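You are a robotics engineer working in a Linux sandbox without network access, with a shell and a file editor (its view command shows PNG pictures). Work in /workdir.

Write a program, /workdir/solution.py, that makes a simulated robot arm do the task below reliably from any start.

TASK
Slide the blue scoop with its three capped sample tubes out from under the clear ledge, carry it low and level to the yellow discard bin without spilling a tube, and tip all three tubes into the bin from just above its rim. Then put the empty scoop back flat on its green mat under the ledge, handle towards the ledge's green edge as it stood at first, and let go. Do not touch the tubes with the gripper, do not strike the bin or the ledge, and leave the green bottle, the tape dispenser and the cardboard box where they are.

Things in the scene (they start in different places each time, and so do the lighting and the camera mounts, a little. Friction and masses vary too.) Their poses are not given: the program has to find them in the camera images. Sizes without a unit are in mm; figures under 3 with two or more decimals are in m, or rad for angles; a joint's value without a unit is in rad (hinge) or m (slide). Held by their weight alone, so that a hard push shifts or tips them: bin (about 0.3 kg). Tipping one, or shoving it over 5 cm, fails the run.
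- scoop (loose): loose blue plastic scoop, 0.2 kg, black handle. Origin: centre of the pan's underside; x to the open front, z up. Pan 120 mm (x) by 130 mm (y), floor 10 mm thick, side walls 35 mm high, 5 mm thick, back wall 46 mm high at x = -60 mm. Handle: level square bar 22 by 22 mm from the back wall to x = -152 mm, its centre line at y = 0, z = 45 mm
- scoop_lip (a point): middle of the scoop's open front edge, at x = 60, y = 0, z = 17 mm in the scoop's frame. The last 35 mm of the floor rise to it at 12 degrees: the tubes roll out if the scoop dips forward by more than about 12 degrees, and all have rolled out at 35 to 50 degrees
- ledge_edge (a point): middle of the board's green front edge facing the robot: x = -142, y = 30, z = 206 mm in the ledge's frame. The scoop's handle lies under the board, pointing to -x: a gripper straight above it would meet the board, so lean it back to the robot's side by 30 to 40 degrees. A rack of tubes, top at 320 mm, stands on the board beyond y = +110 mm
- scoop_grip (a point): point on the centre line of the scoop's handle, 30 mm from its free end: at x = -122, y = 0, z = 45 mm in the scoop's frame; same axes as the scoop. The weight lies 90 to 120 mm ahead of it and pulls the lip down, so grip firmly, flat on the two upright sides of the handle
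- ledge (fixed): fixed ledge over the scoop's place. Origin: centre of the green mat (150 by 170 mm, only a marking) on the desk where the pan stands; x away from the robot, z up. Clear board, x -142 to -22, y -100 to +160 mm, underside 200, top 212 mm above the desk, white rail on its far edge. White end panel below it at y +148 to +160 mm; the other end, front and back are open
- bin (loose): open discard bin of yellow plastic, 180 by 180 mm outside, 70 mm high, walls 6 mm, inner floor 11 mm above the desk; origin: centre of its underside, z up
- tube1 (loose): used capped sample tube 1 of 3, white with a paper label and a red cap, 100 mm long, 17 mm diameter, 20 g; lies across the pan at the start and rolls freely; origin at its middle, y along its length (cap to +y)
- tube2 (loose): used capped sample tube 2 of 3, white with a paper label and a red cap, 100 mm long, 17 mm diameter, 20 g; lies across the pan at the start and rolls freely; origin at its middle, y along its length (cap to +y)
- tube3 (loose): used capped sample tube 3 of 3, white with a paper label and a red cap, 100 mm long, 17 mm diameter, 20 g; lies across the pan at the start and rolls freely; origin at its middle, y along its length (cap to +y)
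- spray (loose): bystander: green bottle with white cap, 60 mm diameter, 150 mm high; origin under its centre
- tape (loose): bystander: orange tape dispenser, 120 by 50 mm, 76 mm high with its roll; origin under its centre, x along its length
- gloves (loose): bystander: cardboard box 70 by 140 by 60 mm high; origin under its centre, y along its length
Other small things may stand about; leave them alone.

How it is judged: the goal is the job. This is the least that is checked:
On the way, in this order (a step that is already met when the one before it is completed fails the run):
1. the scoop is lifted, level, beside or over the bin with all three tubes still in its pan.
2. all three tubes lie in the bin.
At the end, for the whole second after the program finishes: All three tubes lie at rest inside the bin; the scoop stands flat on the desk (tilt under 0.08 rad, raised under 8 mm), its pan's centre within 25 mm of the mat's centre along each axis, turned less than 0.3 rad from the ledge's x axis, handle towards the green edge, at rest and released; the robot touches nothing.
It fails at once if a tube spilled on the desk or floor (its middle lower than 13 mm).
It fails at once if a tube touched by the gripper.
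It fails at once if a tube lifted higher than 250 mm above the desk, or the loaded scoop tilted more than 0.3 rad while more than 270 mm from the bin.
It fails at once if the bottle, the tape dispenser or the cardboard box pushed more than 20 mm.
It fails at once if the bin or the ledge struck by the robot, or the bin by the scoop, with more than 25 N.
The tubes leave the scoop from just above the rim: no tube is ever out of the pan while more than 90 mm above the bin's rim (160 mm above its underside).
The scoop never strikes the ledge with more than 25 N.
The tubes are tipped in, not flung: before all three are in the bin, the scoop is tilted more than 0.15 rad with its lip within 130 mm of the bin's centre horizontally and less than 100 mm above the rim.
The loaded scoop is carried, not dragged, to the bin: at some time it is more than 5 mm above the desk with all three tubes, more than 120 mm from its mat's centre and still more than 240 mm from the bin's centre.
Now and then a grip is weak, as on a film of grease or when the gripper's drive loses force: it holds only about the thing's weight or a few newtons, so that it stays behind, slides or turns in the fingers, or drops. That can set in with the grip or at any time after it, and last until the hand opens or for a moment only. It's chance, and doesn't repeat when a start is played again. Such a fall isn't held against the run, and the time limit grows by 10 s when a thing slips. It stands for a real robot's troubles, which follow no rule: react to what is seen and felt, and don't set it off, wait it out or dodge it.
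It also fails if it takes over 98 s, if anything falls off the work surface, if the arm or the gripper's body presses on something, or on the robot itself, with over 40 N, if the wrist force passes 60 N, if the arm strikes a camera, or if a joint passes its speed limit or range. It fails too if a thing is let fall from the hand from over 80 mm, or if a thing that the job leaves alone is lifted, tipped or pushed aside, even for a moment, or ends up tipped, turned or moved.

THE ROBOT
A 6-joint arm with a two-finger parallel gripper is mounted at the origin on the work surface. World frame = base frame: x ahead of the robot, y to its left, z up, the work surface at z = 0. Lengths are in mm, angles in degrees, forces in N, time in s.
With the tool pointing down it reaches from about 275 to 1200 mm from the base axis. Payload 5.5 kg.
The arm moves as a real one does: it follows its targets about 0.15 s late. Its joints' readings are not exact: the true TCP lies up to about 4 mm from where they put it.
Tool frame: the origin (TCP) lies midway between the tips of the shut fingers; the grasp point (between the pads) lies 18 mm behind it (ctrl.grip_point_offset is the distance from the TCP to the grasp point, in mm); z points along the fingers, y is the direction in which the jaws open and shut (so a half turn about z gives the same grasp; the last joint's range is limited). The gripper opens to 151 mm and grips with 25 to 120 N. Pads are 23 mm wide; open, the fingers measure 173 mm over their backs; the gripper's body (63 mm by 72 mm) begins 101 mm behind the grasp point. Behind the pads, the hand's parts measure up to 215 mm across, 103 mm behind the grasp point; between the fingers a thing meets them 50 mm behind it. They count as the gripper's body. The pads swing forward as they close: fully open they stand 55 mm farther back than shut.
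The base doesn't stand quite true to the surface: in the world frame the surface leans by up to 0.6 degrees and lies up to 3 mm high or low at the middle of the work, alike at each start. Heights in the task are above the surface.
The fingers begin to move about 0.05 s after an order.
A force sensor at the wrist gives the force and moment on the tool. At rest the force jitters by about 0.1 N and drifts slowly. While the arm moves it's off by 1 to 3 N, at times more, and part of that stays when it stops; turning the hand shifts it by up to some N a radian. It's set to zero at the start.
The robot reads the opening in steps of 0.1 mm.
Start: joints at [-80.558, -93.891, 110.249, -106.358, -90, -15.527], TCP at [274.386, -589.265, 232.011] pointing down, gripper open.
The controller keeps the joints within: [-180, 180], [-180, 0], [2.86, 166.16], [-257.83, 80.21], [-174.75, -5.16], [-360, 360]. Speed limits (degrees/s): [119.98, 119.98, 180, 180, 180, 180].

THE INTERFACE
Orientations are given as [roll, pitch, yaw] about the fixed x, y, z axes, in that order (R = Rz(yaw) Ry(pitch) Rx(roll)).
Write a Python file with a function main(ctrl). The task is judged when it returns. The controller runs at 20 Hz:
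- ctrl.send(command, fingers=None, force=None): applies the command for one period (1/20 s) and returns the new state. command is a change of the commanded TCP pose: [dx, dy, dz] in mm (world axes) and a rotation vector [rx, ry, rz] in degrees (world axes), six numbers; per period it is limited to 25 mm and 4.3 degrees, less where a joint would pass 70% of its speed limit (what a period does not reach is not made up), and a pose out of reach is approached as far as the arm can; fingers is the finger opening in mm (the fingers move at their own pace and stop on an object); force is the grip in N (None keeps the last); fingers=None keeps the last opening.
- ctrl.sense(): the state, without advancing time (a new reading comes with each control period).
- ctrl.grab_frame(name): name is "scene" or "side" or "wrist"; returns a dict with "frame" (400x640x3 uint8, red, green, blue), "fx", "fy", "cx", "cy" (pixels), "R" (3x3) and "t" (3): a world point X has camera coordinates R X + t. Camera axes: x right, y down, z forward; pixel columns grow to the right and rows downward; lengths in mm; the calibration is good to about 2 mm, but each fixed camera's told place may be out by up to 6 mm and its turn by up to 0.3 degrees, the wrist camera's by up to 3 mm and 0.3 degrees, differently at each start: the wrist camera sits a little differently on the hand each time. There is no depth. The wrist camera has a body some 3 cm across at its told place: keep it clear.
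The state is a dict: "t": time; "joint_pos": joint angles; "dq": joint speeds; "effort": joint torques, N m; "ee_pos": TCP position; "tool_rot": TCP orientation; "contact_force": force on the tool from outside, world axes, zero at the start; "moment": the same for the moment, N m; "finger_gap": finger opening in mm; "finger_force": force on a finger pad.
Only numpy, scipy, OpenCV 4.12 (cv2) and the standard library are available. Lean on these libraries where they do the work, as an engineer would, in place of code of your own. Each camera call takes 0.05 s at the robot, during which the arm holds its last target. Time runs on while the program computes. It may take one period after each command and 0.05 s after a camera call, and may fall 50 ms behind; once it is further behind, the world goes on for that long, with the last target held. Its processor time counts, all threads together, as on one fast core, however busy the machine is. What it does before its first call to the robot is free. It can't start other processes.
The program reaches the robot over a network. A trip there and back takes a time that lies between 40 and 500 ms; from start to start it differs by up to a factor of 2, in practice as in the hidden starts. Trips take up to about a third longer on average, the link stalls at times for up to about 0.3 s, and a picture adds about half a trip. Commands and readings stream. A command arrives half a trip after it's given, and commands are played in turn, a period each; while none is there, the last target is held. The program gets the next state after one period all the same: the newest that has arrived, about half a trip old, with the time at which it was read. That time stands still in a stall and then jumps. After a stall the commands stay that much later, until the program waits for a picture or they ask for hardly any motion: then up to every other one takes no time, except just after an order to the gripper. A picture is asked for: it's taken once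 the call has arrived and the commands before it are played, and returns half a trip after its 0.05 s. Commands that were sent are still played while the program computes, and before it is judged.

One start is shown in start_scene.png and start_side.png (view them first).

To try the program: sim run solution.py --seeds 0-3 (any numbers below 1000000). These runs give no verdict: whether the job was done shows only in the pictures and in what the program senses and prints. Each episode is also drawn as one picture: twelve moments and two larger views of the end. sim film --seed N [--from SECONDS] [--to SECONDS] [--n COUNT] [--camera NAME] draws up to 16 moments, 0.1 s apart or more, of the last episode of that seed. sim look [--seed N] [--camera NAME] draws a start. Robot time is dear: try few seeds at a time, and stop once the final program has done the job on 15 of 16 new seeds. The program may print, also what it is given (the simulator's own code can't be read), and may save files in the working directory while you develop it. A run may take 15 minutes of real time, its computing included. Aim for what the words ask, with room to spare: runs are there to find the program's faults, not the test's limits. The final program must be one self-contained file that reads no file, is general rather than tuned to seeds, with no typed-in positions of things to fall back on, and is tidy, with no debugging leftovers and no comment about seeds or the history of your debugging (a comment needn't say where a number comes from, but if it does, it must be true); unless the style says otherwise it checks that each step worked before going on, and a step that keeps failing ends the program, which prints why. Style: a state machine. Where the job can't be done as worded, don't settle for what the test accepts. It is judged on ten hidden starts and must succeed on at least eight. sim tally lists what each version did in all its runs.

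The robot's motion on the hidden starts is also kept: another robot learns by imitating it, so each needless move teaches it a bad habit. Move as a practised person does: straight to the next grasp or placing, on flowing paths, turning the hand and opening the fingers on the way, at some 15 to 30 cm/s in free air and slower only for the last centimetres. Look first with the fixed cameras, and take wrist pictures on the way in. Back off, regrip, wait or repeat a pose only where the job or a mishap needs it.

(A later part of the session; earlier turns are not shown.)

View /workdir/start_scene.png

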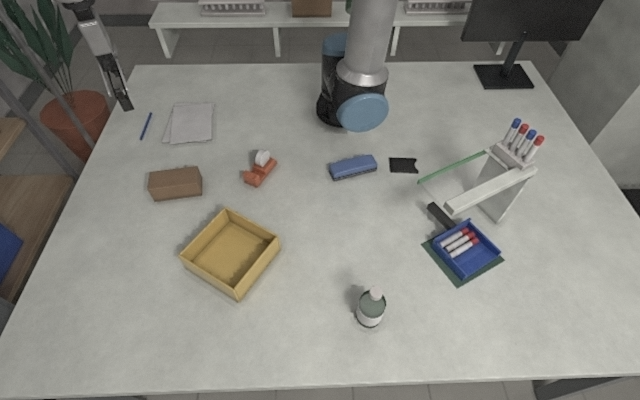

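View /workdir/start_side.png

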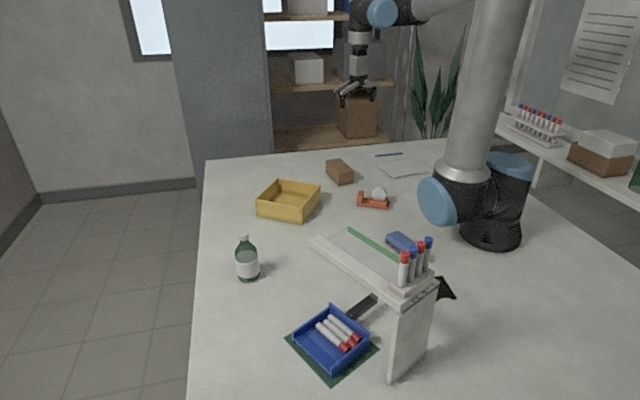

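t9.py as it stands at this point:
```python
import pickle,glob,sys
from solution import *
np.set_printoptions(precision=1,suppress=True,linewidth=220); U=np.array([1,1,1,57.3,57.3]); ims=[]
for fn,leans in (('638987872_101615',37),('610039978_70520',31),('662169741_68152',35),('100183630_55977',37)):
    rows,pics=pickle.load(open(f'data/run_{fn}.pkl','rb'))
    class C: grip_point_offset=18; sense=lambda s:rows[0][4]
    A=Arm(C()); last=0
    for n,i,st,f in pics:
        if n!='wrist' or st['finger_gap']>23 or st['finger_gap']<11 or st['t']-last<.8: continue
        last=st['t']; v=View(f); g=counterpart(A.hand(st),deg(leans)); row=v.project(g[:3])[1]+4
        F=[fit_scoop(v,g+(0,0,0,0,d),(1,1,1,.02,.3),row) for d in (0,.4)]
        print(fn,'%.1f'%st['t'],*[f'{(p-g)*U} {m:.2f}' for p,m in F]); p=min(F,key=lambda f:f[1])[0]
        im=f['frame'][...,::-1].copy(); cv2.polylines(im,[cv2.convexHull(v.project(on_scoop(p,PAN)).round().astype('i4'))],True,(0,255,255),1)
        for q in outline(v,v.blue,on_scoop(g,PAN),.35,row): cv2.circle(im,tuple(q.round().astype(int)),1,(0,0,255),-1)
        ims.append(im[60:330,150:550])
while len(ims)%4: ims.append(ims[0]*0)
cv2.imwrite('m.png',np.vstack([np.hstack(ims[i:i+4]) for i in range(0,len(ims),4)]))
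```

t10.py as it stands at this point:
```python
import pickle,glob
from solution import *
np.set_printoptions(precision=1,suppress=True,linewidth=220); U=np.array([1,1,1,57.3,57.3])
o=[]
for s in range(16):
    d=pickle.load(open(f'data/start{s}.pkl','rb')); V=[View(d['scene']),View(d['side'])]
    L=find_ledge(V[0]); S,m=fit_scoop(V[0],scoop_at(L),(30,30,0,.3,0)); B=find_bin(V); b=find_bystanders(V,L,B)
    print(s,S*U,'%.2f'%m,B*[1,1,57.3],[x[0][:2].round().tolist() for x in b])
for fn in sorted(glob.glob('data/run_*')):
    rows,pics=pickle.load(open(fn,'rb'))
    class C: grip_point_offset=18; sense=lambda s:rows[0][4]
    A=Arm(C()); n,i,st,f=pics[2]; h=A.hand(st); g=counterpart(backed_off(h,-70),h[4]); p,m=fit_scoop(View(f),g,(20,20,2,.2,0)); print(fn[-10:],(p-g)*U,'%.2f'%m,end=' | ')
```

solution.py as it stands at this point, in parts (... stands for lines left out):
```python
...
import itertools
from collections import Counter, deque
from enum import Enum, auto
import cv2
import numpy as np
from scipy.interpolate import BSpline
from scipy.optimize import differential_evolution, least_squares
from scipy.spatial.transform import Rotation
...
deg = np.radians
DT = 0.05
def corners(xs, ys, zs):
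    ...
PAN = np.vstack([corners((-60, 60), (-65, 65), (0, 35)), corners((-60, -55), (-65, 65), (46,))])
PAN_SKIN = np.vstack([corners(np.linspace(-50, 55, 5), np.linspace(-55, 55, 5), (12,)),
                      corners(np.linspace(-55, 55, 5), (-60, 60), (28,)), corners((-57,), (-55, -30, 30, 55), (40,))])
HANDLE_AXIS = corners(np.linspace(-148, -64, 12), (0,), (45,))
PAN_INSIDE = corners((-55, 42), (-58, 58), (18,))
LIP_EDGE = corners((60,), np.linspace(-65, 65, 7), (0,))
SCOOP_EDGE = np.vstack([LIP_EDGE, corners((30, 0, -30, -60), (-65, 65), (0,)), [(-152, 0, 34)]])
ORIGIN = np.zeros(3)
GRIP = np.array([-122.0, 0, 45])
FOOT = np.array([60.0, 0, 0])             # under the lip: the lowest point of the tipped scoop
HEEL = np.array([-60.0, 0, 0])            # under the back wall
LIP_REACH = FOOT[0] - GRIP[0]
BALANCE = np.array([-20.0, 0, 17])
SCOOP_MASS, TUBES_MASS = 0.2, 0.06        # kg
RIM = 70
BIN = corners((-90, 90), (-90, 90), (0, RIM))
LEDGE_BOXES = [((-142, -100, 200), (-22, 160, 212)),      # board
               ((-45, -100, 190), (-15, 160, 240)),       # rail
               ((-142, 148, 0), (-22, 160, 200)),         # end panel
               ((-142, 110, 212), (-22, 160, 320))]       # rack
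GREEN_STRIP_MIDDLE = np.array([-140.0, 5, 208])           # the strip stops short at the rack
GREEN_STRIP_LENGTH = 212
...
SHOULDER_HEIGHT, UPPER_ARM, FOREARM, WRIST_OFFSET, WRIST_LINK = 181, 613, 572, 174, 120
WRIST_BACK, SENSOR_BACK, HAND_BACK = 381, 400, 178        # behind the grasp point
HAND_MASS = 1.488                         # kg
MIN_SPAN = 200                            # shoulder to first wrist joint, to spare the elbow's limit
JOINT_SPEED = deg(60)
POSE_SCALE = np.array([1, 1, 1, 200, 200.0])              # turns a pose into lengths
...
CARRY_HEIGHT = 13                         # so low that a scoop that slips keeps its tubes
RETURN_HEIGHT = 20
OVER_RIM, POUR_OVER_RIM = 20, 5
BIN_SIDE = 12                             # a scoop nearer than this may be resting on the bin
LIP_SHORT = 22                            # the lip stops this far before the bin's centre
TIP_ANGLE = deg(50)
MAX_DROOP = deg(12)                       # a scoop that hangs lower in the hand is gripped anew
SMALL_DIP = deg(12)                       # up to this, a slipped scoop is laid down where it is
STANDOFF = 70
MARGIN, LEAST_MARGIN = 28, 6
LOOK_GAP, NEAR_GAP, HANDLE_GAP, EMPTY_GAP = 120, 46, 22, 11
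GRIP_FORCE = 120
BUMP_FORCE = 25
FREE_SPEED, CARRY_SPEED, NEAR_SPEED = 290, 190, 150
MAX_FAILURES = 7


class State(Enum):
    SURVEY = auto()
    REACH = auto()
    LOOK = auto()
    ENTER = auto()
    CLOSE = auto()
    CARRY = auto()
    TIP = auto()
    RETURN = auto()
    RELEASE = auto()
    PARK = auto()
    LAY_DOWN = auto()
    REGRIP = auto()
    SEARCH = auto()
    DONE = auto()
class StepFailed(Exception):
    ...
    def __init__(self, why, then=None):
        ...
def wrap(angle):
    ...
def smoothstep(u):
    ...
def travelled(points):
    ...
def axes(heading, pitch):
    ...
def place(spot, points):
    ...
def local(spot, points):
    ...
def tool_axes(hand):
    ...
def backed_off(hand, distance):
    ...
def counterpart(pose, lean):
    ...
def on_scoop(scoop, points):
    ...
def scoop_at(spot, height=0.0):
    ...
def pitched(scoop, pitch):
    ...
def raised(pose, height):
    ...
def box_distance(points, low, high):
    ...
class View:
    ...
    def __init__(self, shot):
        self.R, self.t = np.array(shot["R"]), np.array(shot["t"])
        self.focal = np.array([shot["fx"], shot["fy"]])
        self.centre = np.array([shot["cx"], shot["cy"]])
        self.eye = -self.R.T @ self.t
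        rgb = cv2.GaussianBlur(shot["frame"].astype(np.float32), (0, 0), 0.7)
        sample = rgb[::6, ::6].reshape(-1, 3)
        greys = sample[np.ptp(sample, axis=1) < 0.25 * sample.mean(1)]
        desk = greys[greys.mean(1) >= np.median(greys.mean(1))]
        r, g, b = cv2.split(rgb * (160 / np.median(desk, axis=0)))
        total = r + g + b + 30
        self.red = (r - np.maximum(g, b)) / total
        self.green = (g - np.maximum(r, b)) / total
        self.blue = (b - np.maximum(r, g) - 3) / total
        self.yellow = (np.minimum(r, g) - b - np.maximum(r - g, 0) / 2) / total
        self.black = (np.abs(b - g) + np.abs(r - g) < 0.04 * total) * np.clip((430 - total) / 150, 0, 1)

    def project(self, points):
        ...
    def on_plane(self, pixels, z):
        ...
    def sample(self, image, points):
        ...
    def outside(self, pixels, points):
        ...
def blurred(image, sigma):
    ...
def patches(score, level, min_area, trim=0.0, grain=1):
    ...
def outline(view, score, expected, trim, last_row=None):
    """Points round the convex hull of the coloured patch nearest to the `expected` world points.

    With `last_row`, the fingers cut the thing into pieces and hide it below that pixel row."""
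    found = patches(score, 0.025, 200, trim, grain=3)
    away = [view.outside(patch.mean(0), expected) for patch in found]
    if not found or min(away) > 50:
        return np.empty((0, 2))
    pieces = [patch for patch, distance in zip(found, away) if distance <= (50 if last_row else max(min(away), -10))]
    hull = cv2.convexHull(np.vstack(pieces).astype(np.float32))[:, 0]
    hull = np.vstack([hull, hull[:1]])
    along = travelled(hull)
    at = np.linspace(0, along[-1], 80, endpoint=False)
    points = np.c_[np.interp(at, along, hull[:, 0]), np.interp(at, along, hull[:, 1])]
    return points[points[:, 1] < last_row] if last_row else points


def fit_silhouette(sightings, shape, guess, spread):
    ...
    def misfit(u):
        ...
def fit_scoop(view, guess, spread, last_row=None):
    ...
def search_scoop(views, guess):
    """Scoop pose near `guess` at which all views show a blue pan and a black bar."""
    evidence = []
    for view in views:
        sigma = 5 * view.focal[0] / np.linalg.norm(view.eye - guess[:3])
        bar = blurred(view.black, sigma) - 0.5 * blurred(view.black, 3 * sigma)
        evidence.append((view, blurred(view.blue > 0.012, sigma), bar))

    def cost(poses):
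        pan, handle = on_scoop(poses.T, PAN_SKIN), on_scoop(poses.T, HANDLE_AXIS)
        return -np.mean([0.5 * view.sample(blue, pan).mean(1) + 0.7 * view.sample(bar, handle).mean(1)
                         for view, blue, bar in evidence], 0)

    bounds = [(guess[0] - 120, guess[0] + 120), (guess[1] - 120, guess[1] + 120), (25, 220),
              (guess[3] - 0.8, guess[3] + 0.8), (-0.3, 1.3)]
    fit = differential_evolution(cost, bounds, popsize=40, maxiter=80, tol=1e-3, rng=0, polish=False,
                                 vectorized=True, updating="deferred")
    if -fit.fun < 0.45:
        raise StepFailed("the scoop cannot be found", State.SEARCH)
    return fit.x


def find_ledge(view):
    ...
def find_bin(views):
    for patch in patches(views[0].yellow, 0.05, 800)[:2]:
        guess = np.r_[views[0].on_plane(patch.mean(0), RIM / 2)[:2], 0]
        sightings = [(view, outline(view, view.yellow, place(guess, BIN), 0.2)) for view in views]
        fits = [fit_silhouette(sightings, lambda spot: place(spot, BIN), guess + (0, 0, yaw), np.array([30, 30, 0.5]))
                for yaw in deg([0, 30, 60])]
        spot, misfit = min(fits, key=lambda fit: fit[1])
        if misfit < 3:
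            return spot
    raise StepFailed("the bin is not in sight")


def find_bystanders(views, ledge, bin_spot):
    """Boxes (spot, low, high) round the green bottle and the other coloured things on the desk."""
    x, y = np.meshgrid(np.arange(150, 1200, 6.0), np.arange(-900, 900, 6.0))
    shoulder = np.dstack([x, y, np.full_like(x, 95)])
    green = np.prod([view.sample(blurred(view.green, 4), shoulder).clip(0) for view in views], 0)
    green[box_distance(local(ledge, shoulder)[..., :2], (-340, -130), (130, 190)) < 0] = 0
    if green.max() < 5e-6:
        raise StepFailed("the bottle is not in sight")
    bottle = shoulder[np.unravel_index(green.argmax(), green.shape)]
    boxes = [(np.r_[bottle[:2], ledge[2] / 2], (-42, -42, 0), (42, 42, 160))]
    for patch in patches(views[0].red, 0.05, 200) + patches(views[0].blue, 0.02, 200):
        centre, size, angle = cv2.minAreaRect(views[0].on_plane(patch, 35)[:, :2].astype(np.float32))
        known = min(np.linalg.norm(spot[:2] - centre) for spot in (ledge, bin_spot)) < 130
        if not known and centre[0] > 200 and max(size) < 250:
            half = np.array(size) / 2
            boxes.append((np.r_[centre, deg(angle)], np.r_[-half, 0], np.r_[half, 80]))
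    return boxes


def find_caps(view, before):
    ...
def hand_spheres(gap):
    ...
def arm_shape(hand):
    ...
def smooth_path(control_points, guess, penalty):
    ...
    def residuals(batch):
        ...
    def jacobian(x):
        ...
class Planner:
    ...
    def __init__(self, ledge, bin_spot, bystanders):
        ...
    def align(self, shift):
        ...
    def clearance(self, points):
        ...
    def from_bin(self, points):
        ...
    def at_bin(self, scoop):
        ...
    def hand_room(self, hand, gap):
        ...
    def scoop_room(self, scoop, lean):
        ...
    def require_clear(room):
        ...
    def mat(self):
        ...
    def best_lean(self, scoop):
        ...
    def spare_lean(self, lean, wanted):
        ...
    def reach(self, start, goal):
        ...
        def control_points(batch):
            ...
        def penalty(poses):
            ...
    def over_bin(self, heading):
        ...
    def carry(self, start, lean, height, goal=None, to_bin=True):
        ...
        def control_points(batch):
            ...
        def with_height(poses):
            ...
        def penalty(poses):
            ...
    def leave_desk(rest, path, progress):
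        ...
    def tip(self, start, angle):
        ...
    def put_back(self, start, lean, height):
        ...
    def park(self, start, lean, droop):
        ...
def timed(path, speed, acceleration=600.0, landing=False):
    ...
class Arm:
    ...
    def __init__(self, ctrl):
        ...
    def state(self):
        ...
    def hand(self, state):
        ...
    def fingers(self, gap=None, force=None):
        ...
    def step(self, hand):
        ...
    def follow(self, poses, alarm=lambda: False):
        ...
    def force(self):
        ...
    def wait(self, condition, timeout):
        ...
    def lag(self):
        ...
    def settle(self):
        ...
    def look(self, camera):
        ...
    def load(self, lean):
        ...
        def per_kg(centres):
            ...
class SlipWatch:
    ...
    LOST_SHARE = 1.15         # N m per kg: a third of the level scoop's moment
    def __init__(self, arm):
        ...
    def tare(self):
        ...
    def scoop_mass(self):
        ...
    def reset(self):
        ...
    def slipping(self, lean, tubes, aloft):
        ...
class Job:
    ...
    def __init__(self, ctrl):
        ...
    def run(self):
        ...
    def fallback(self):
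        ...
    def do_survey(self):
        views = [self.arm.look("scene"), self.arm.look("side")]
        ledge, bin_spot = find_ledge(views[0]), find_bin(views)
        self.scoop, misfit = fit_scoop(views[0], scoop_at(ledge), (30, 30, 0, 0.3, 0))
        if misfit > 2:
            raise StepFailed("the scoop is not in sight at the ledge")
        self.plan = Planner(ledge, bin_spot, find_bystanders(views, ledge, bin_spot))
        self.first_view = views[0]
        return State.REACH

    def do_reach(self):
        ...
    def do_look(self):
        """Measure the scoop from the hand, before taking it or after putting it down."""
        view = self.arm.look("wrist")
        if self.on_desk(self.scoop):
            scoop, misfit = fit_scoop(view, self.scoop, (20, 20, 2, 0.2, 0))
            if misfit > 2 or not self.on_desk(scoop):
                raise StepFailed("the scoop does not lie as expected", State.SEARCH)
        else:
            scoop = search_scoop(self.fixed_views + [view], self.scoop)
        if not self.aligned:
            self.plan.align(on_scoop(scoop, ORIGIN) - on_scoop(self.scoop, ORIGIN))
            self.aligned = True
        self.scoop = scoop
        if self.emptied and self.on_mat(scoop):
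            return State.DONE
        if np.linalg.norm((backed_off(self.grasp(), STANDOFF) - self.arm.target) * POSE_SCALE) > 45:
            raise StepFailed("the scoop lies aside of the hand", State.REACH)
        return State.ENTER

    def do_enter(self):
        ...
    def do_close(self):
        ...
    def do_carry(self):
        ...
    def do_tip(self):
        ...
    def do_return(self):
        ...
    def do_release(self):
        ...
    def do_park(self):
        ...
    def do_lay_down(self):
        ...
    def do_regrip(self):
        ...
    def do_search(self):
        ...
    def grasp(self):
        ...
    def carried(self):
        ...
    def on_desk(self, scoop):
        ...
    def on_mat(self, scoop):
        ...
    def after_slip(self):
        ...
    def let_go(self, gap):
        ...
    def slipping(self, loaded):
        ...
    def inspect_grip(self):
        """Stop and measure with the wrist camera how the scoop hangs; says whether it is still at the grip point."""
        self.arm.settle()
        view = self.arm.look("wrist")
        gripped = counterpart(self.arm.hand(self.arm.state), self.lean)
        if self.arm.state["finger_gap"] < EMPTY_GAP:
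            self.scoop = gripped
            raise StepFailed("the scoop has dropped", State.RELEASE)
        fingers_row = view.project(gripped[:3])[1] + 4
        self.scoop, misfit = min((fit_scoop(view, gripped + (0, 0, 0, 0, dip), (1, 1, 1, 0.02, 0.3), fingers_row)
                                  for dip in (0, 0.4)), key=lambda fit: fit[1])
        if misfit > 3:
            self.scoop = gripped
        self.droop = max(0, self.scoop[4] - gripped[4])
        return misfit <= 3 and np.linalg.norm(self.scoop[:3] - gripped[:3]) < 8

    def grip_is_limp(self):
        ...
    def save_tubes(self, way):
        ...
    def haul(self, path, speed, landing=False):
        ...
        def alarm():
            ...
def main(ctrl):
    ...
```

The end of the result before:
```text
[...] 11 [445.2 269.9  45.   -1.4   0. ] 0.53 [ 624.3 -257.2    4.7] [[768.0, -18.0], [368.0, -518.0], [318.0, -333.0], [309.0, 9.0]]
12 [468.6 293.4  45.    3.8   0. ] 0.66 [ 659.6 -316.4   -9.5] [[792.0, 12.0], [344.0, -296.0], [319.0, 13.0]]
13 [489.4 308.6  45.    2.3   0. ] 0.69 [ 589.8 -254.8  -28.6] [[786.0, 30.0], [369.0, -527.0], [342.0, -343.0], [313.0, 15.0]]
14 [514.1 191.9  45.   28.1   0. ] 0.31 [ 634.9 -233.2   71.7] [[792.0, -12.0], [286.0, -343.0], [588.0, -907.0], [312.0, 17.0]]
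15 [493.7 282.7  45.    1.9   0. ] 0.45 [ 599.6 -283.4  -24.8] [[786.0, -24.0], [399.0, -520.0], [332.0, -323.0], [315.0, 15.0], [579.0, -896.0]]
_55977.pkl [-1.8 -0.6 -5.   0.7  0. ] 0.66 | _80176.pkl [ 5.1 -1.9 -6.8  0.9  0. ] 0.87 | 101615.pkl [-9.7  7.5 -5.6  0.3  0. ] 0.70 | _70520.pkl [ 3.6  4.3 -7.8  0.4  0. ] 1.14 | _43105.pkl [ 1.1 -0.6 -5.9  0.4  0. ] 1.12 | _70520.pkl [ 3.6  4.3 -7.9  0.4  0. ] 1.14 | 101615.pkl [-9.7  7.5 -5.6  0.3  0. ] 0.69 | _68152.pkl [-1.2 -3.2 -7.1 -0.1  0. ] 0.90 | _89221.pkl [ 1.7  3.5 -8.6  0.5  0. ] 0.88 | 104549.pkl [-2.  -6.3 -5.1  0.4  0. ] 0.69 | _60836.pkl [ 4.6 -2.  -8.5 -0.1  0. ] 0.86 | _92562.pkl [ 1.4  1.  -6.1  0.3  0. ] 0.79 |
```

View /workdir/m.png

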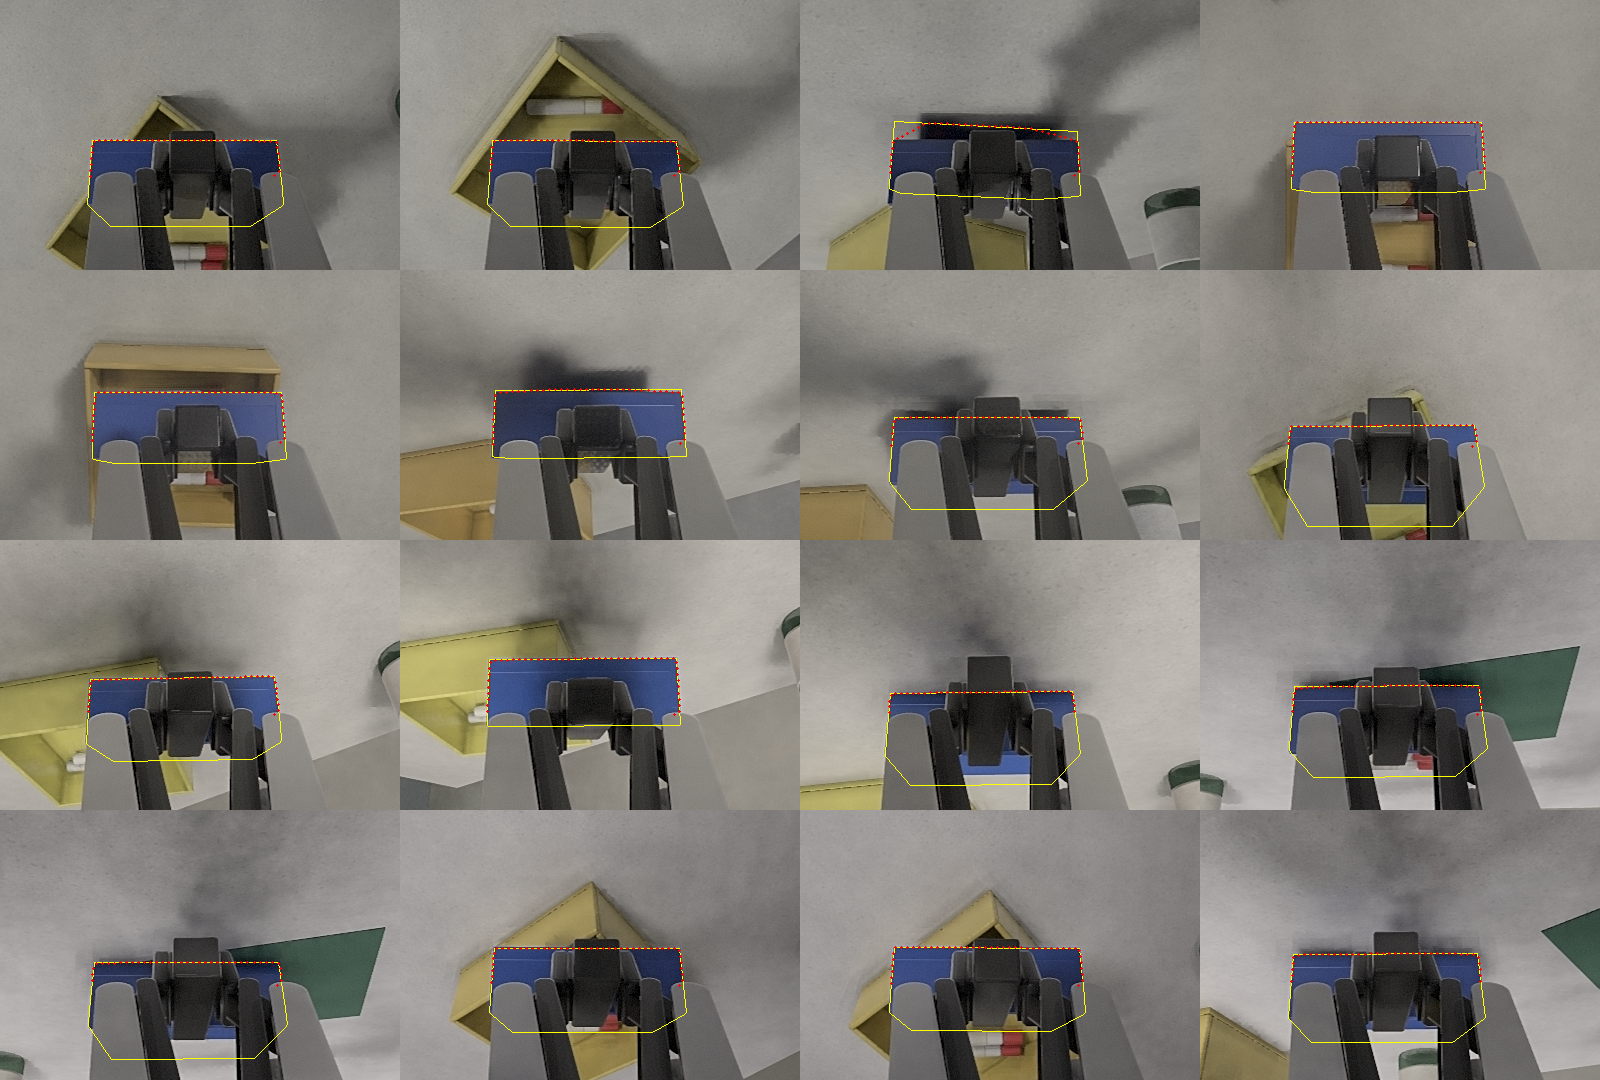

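```bash
cd /workdir; python3 - <<'E'
s=open('solution.py').read()
def rep(a,b):
    global s
    assert s.count(a)==1,a
    s=s.replace(a,b)
rep("self.blue = (b - np.maximum(r, g) - 3) / total","self.blue = (b - np.maximum(r, g) - 7) / total        # the offset leaves out bluish shadows")
rep("found = patches(score, 0.025, 200, trim, grain=3)","found = patches(score, 0.018, 200, trim, grain=3)")
rep("view.blue > 0.012,","view.blue > 0.003,")
rep("patches(views[0].red, 0.05, 200) + patches(views[0].blue, 0.02, 200)","patches(views[0].red, 0.035, 200) + patches(views[0].blue, 0.012, 200)")
rep('''        self.scoop, misfit = min((fit_scoop(view, gripped + (0, 0, 0, 0, dip), (1, 1, 1, 0.02, 0.3), fingers_row)
                                  for dip in (0, 0.4)), key=lambda fit: fit[1])
        if misfit > 3:''','''        self.scoop, misfit = fit_scoop(view, gripped, (1, 1, 1, 0.02, 0.3), fingers_row)
        if misfit > MAX_MISFIT:''')
rep("return misfit <= 3 and","return misfit <= MAX_MISFIT and")
rep("        if misfit > 2:\n","        if misfit > MAX_MISFIT:\n")
rep("if misfit > 2 or not","if misfit > MAX_MISFIT or not")
rep("        if misfit < 3:\n","        if misfit < MAX_MISFIT + 1:               # two cameras never agree exactly\n")
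rep("MAX_FAILURES = 7","MAX_MISFIT = 2.5                          # pixels between a seen outline and its model\nMAX_FAILURES = 7")
open('solution.py','w').write(s)
E
python3 t9.py | cut -c1-62; python3 t10.py; cat solution.py logw.py hook.py > dev.py; sim run dev.py --seeds 11-16
```

```text
638987872_101615 12.2 [-0.4 -0.5 -0.9 -0.3  7.9] 0.28 [-0.4 -0
638987872_101615 13.8 [-0.1 -0.5 -1.  -0.7  7.5] 0.26 [-0.1 -0
638987872_101615 18.2 [ 7.2  1.8  0.  -6.5 15.2] 1.50 [ 7.2  1
610039978_70520 11.6 [ 0.4  1.1  0.  -0.1 23.8] 0.26 [ 0.5  1.
610039978_70520 13.3 [ 0.5  1.2 -0.3  0.  23.7] 0.35 [ 0.6  1.
610039978_70520 17.9 [ 0.9  0.1 -0.3  0.8 24.5] 0.61 [ 0.9  0.
610039978_70520 23.2 [-0.4  0.9  0.5 -0.   9.6] 0.30 [-0.4  0.
662169741_68152 12.4 [-2.2 -1.  -0.   0.3  1.3] 0.22 [-0.   0.
662169741_68152 14.6 [-0.7 -4.3 -0.   1.3 12.2] 0.34 [-0.6 -4.
662169741_68152 16.5 [-1.3 -3.1 -0.1  1.  22. ] 0.28 [-1.3 -3.
662169741_68152 19.7 [-0.  -5.6 -0.3  1.   4.8] 0.12 [-0.   0.
100183630_55977 7.4 [-0.  -0.4  0.1  0.8  4.5] 0.31 [-0.  -0.4
100183630_55977 11.5 [-0.3 -0.3  0.1  0.5  1.3] 0.24 [-0.   0.
100183630_55977 19.0 [ 0.8  0.7  0.1 -0.5  8.9] 0.19 [ 0.9  0.
100183630_55977 20.6 [ 0.6  0.5  0.2 -0.4  9.4] 0.18 [ 0.6  0.
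100183630_55977 24.4 [ 0.1 -0.3 -0.1 -0.1  5.7] 0.09 [ 0.1 -0.
0 [486.1 234.6  45.    5.8   0. ] 0.90 [ 620.9 -312.3   51.8] [[762.0, 6.0], [381.0, -505.0], [400.0, -988.0], [297.0, -264.0], [300.0, 17.0]]
1 [496.2 250.7  45.   28.1   0. ] 0.99 [ 617.9 -322.3   85. ] [[768.0, -18.0], [410.0, -510.0], [332.0, -310.0], [318.0, 14.0], [584.0, -890.0]]
2 [463.1 247.9  45.   -0.7   0. ] 1.06 [ 641.4 -296.    66. ] [[780.0, 30.0], [443.0, -930.0], [373.0, -521.0], [339.0, -313.0], [313.0, 19.0]]
3 [450.5 194.9  45.   13.5   0. ] 0.98 [ 635.1 -268.6   49.8] [[792.0, -24.0], [438.0, -979.0], [397.0, -520.0], [320.0, -313.0], [315.0, 13.0]]
4 [499.6 261.5  45.   -0.5   0. ] 1.47 [ 654.1 -326.9   -7.7] [[786.0, 0.0], [365.0, -517.0], [310.0, -315.0], [304.0, 13.0]]
5 [488.1 279.8  45.    4.1   0. ] 1.03 [ 623.3 -272.1   75. ] [[774.0, 24.0], [367.0, -507.0], [335.0, -333.0], [369.0, -1039.0], [309.0, 12.0]]
6 [492.9 227.9  45.   10.1   0. ] 1.16 [ 600.9 -251.1  -10.2] [[762.0, -48.0], [389.0, -511.0], [318.0, -351.0], [587.0, -911.0], [315.0, 12.0]]
7 [481.2 294.6  45.   12.4   0. ] 0.68 [ 643.9 -274.5   59.7] [[768.0, -6.0], [380.0, -511.0], [312.0, -310.0], [309.0, 17.0]]
8 [496.9 265.   45.   23.7   0. ] 1.15 [ 634.9 -279.9    1.1] [[762.0, -36.0], [388.0, -509.0], [405.0, -997.0], [308.0, -318.0], [321.0, 11.0]]
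9 [514.4 190.1  45.   29.8   0. ] 0.76 [ 638.  -308.7   63. ] [[786.0, 48.0], [369.0, -515.0], [335.0, -282.0], [583.0, -900.0], [307.0, 18.0]]
10 [514.  195.2  45.   11.4   0. ] 0.91 [ 643.5 -326.1   60.2] [[792.0, -18.0], [392.0, -527.0], [307.0, -328.0], [314.0, 21.0]]
11 [444.8 271.1  45.   -1.8   0. ] 0.80 [ 625.1 -256.9    4.5] [[768.0, -18.0], [369.0, -519.0], [318.0, -333.0], [308.0, 9.0]]
12 [468.5 294.2  45.    3.3   0. ] 1.00 [ 659.8 -316.4   -9.4] [[792.0, 12.0], [379.0, -500.0], [346.0, -296.0], [319.0, 12.0]]
13 [489.2 306.7  45.    3.3   0. ] 1.10 [ 589.9 -254.7  -29.2] [[786.0, 30.0], [369.0, -527.0], [341.0, -344.0], [311.0, 16.0]]
14 [514.9 190.4  45.   29.1   0. ] 0.62 [ 636.2 -232.8  -18.8] [[792.0, -12.0], [369.0, -487.0], [286.0, -342.0], [587.0, -909.0], [311.0, 17.0]]
15 [493.3 282.2  45.    2.1   0. ] 0.64 [ 599.3 -283.7  -24.6] [[786.0, -24.0], [398.0, -520.0], [334.0, -318.0], [315.0, 15.0], [579.0, -897.0]]
_55977.pkl [-0.5 -0.3 -5.8  0.8  0. ] 0.73 | _80176.pkl [ 7.2 -1.5 -7.5  1.   0. ] 0.93 | 101615.pkl [-9.   8.  -6.1  0.3  0. ] 0.83 | _70520.pkl [ 6.1  6.1 -8.6  0.2  0. ] 1.40 | _43105.pkl [ 1.9 -0.2 -6.2  0.4  0. ] 1.08 | _70520.pkl [ 6.1  6.1 -8.5  0.1  0. ] 1.40 | 101615.pkl [-8.8  8.1 -6.2  0.2  0. ] 0.83 | _68152.pkl [-0.  -3.7 -7.6  0.3  0. ] 1.05 | _89221.pkl [ 3.2  3.9 -9.1  0.4  0. ] 0.94 | 104549.pkl [-0.6 -6.1 -5.4  0.3  0. ] 0.83 | _60836.pkl [ 6.4 -1.9 -9.3 -0.2  0. ] 0.87 | _92562.pkl [ 2.2  1.1 -6.6  0.3  0. ] 0.69 | seed 11: ran (19.27 s, 0.36 s of it while the program computed)
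  peaks (forces smoothed over 0.04 s; joint_speed as a share of its limit): {'wrist_N': 6.21, 'joint_speed': 0.5}
  printed:
    0.0 survey droop 0.0 m 0.200
        fit [444.8 271.1  45.   -1.8   0. ] d [-10.2  24.9   0.   -6.    0. ] m 0.80
    0.5 reach droop 0.0 m 0.200
    4.8 look droop 0.0 m 0.200
        fit [452.7 275.6  40.1  -0.7   0. ] d [ 7.8  4.5 -4.9  1.1  0. ] m 0.78
    5.2 enter droop 0.0 m 0.200
    6.1 close droop 0.0 m 0.200
    6.6 carry droop 0.0 m 0.200
    9.7 tip droop 0.0 m 0.249
        fit [ 558.7 -175.8  238.6  -50.1   52.4] d [ 0.9  0.8  0.5 -0.1  2.4] m 0.05
    12.2 return droop 2.4 m 0.249
    15.7 release droop 1.0 m 0.249
    17.0 look droop 1.0 m 0.249
        fit [462.4 253.4  40.    4.4   0. ] d [-0.5  0.4 -0.   0.3  0. ] m 0.79
    The scoop is back on its mat, emptied into the bin.
    ledge [584.6 261.8   4.1] desk -4.9 lean 36 off [-0.5  1.  -5. ]
    scoop off true mat: x 4.5 y 0.4 (mat width 172)
    bin moved [-0.   0.9] caps 1
    LOG data/run_768018457_98127.pkl
seed 12: ran (19.69 s, 0.31 s of it while the program computed)
  peaks (forces smoothed over 0.04 s; joint_speed as a share of its limit): {'wrist_N': 5.72, 'joint_speed': 0.5}
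  printed:
    0.0 survey droop 0.0 m 0.200
        fit [468.5 294.2  45.    3.3   0. ] d [-5.5  0.6  0.  -4.2  0. ] m 1.00
    0.6 reach droop 0.0 m 0.200
    4.9 look droop 0.0 m 0.200
        fit [463.4 298.7  39.4   2.7   0. ] d [-5.   4.5 -5.6 -0.7  0. ] m 0.80
    5.4 enter droop 0.0 m 0.200
    6.2 close droop 0.0 m 0.200
    6.7 carry droop 0.0 m 0.200
    10.2 tip droop 0.0 m 0.161
        fit [ 576.3 -201.3  218.5  -54.5   38.4] d [-0.8 -0.1  0.9 -0.1  1.9] m 0.21
    12.3 return droop 1.9 m 0.161
    15.9 release droop 1.0 m 0.161
    17.2 look droop 1.0 m 0.161
        fit [469.5 294.9  39.3   7.7   0. ] d [ 0.5 -1.8 -0.1  0.2  0. ] m 0.82
    The scoop is back on its mat, emptied into the bin.
    ledge [590.  312.7   7.5] desk -5.6 lean 36 off [ 0.3 -1.6 -5.7]
    scoop off true mat: x 6.7 y -1.9 (mat width 173)
    bin moved [ 0.2 -0.1] caps 2
    LOG data/run_766308870_120694.pkl
seed 13: ran (19.68 s, 0.28 s of it while the program computed)
  peaks (forces smoothed over 0.04 s; joint_speed as a share of its limit): {'wrist_N': 5.7, 'joint_speed': 0.51}
  printed:
    0.0 survey droop 0.0 m 0.200
        fit [489.2 306.7  45.    3.3   0. ] d [-13.6  25.1   0.   -6.5   0. ] m 1.10
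    0.5 reach droop 0.0 m 0.200
    4.9 look droop 0.0 m 0.200
        fit [494.6 309.8  38.2   3.2   0. ] d [ 5.4  3.1 -6.8 -0.1  0. ] m 1.02
    5.2 enter droop 0.0 m 0.200
    6.1 close droop 0.0 m 0.200
    6.5 carry droop 0.0 m 0.200
    9.7 tip droop 0.0 m 0.207
        fit [ 535.4 -165.4  239.3  -58.1   52.2] d [ 0.9  0.6  2.9 -0.1  2.2] m 0.28
    12.4 return droop 2.2 m 0.207
    16.0 release droop 1.0 m 0.207
    17.3 look droop 1.0 m 0.207
        fit [509.2 285.5  37.4  10.    0. ] d [ 1.   1.1 -0.8  0.2  0. ] m 1.05
    The scoop is back on its mat, emptied into the bin.
    ledge [628.4 305.3   9.8] desk -6.8 lean 36 off [ 1.2  1.2 -7.6]
    scoop off true mat: x 8.3 y 0.3 (mat width 173)
    bin moved [ 0.3 -0. ] caps 2
    LOG data/run_766616325_73131.pkl
seed 14: ran (18.98 s, 0.23 s of it while the program computed)
  peaks (forces smoothed over 0.04 s; joint_speed as a share of its limit): {'wrist_N': 8.51, 'joint_speed': 0.51}
  printed:
    0.0 survey droop 0.0 m 0.200
        fit [514.9 190.4  45.   29.1   0. ] d [ 6.2 -4.1  0.   3.6  0. ] m 0.62
    0.5 reach droop 0.0 m 0.200
    4.2 look droop 0.0 m 0.200
        fit [519.4 194.4  37.6  28.3   0. ] d [ 4.4  4.  -7.4 -0.7  0. ] m 1.27
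    4.5 enter droop 0.0 m 0.200
    5.4 close droop 0.0 m 0.200
    5.9 carry droop 0.0 m 0.200
    8.8 tip droop 0.0 m 0.244
        fit [ 566.3 -154.8  239.9  -48.2   53.5] d [ 0.   0.1  4.2 -0.1  3.5] m 0.23
    11.6 return droop 3.5 m 0.244
    15.1 release droop 1.8 m 0.244
    16.4 look droop 1.8 m 0.244
        fit [514.2 197.2  37.7  25.5   0. ] d [0.2 0.1 0.2 0.  0. ] m 1.12
    The scoop is back on its mat, emptied into the bin.
    ledge [624.1 249.6  25.5] desk -7.4 lean 38 off [ 0.3  0.1 -7.3]
    scoop off true mat: x 4.0 y 0.8 (mat width 172)
    bin moved [-0.3 -0.1] caps 1
    LOG data/run_765755914_72773.pkl
seed 15: ran (19.58 s, 0.25 s of it while the program computed)
  peaks (forces smoothed over 0.04 s; joint_speed as a share of its limit): {'wrist_N': 6.91, 'joint_speed': 0.5}
  printed:
    0.0 survey droop 0.0 m 0.200
        fit [493.3 282.2  45.    2.1   0. ] d [-0.5 -6.2  0.  -2.4  0. ] m 0.64
    0.5 reach droop 0.0 m 0.200
    4.8 look droop 0.0 m 0.200
        fit [496.8 280.   40.6   2.3   0. ] d [ 3.5 -2.2 -4.4  0.1  0. ] m 1.11
    5.2 enter droop 0.0 m 0.200
    6.1 close droop 0.0 m 0.200
    6.5 carry droop 0.0 m 0.200
    9.7 tip droop 0.0 m 0.167
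        fit [ 539.9 -195.5  241.   -57.9   51.5] d [-3.7 -0.4  2.2 -0.1  1.5] m 0.22
    12.4 return droop 1.5 m 0.167
    16.1 release droop 1.0 m 0.167
    17.4 look droop 1.0 m 0.167
        fit [498.  282.3  40.7   4.9   0. ] d [ 0.8 -4.2  0.2  0.4  0. ] m 1.15
    The scoop is back on its mat, emptied into the bin.
    ledge [618.9 296.1   4.5] desk -4.4 lean 35 off [ 0.4 -3.5 -4.3]
    scoop off true mat: x 7.4 y -2.9 (mat width 172)
    bin moved [-0.1  0. ] caps 2
    LOG data/run_785994207_50114.pkl
seed 16: ran (18.91 s, 0.19 s of it while the program computed)
  peaks (forces smoothed over 0.04 s; joint_speed as a share of its limit): {'wrist_N': 8.67, 'joint_speed': 0.46}
  printed:
    0.0 survey droop 0.0 m 0.200
        fit [499.5 204.1  45.   17.1   0. ] d [  6.4 -22.    0.    5.4   0. ] m 0.63
    0.5 reach droop 0.0 m 0.200
    4.3 look droop 0.0 m 0.200
        fit [496.  204.5  40.   17.3   0. ] d [-3.5  0.4 -5.   0.2  0. ] m 0.99
    4.6 enter droop 0.0 m 0.200
    5.5 close droop 0.0 m 0.200
    5.9 carry droop 0.0 m 0.200
    8.8 tip droop 0.0 m 0.262
        fit [ 541.1 -210.9  240.8  -54.9   53.8] d [-0.3 -0.1  2.6 -0.   3.8] m 0.09
    11.6 return droop 3.8 m 0.262
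    15.2 release droop 2.2 m 0.262
    16.5 look droop 2.2 m 0.262
        fit [490.8 226.3  40.4  11.6   0. ] d [ 1.3 -0.5  0.3 -0.2  0. ] m 0.93
    The scoop is back on its mat, emptied into the bin.
    ledge [608.9 251.6  11.7] desk -5.0 lean 38 off [ 1.2 -1.1 -4.6]
    scoop off true mat: x 6.1 y -2.1 (mat width 172)
    bin moved [-0.  -0.3] caps 1
    LOG data/run_786291041_72258.pkl
seed 11 drawn, picture: /workdir/pics/film_36_11.png
seed 12 drawn, picture: /workdir/pics/film_36_12.png
seed 13 drawn, picture: /workdir/pics/film_36_13.png
seed 14 drawn, picture: /workdir/pics/film_36_14.png
seed 15 drawn, picture: /workdir/pics/film_36_15.png
seed 16 drawn, picture: /workdir/pics/film_36_16.png
6 run
```

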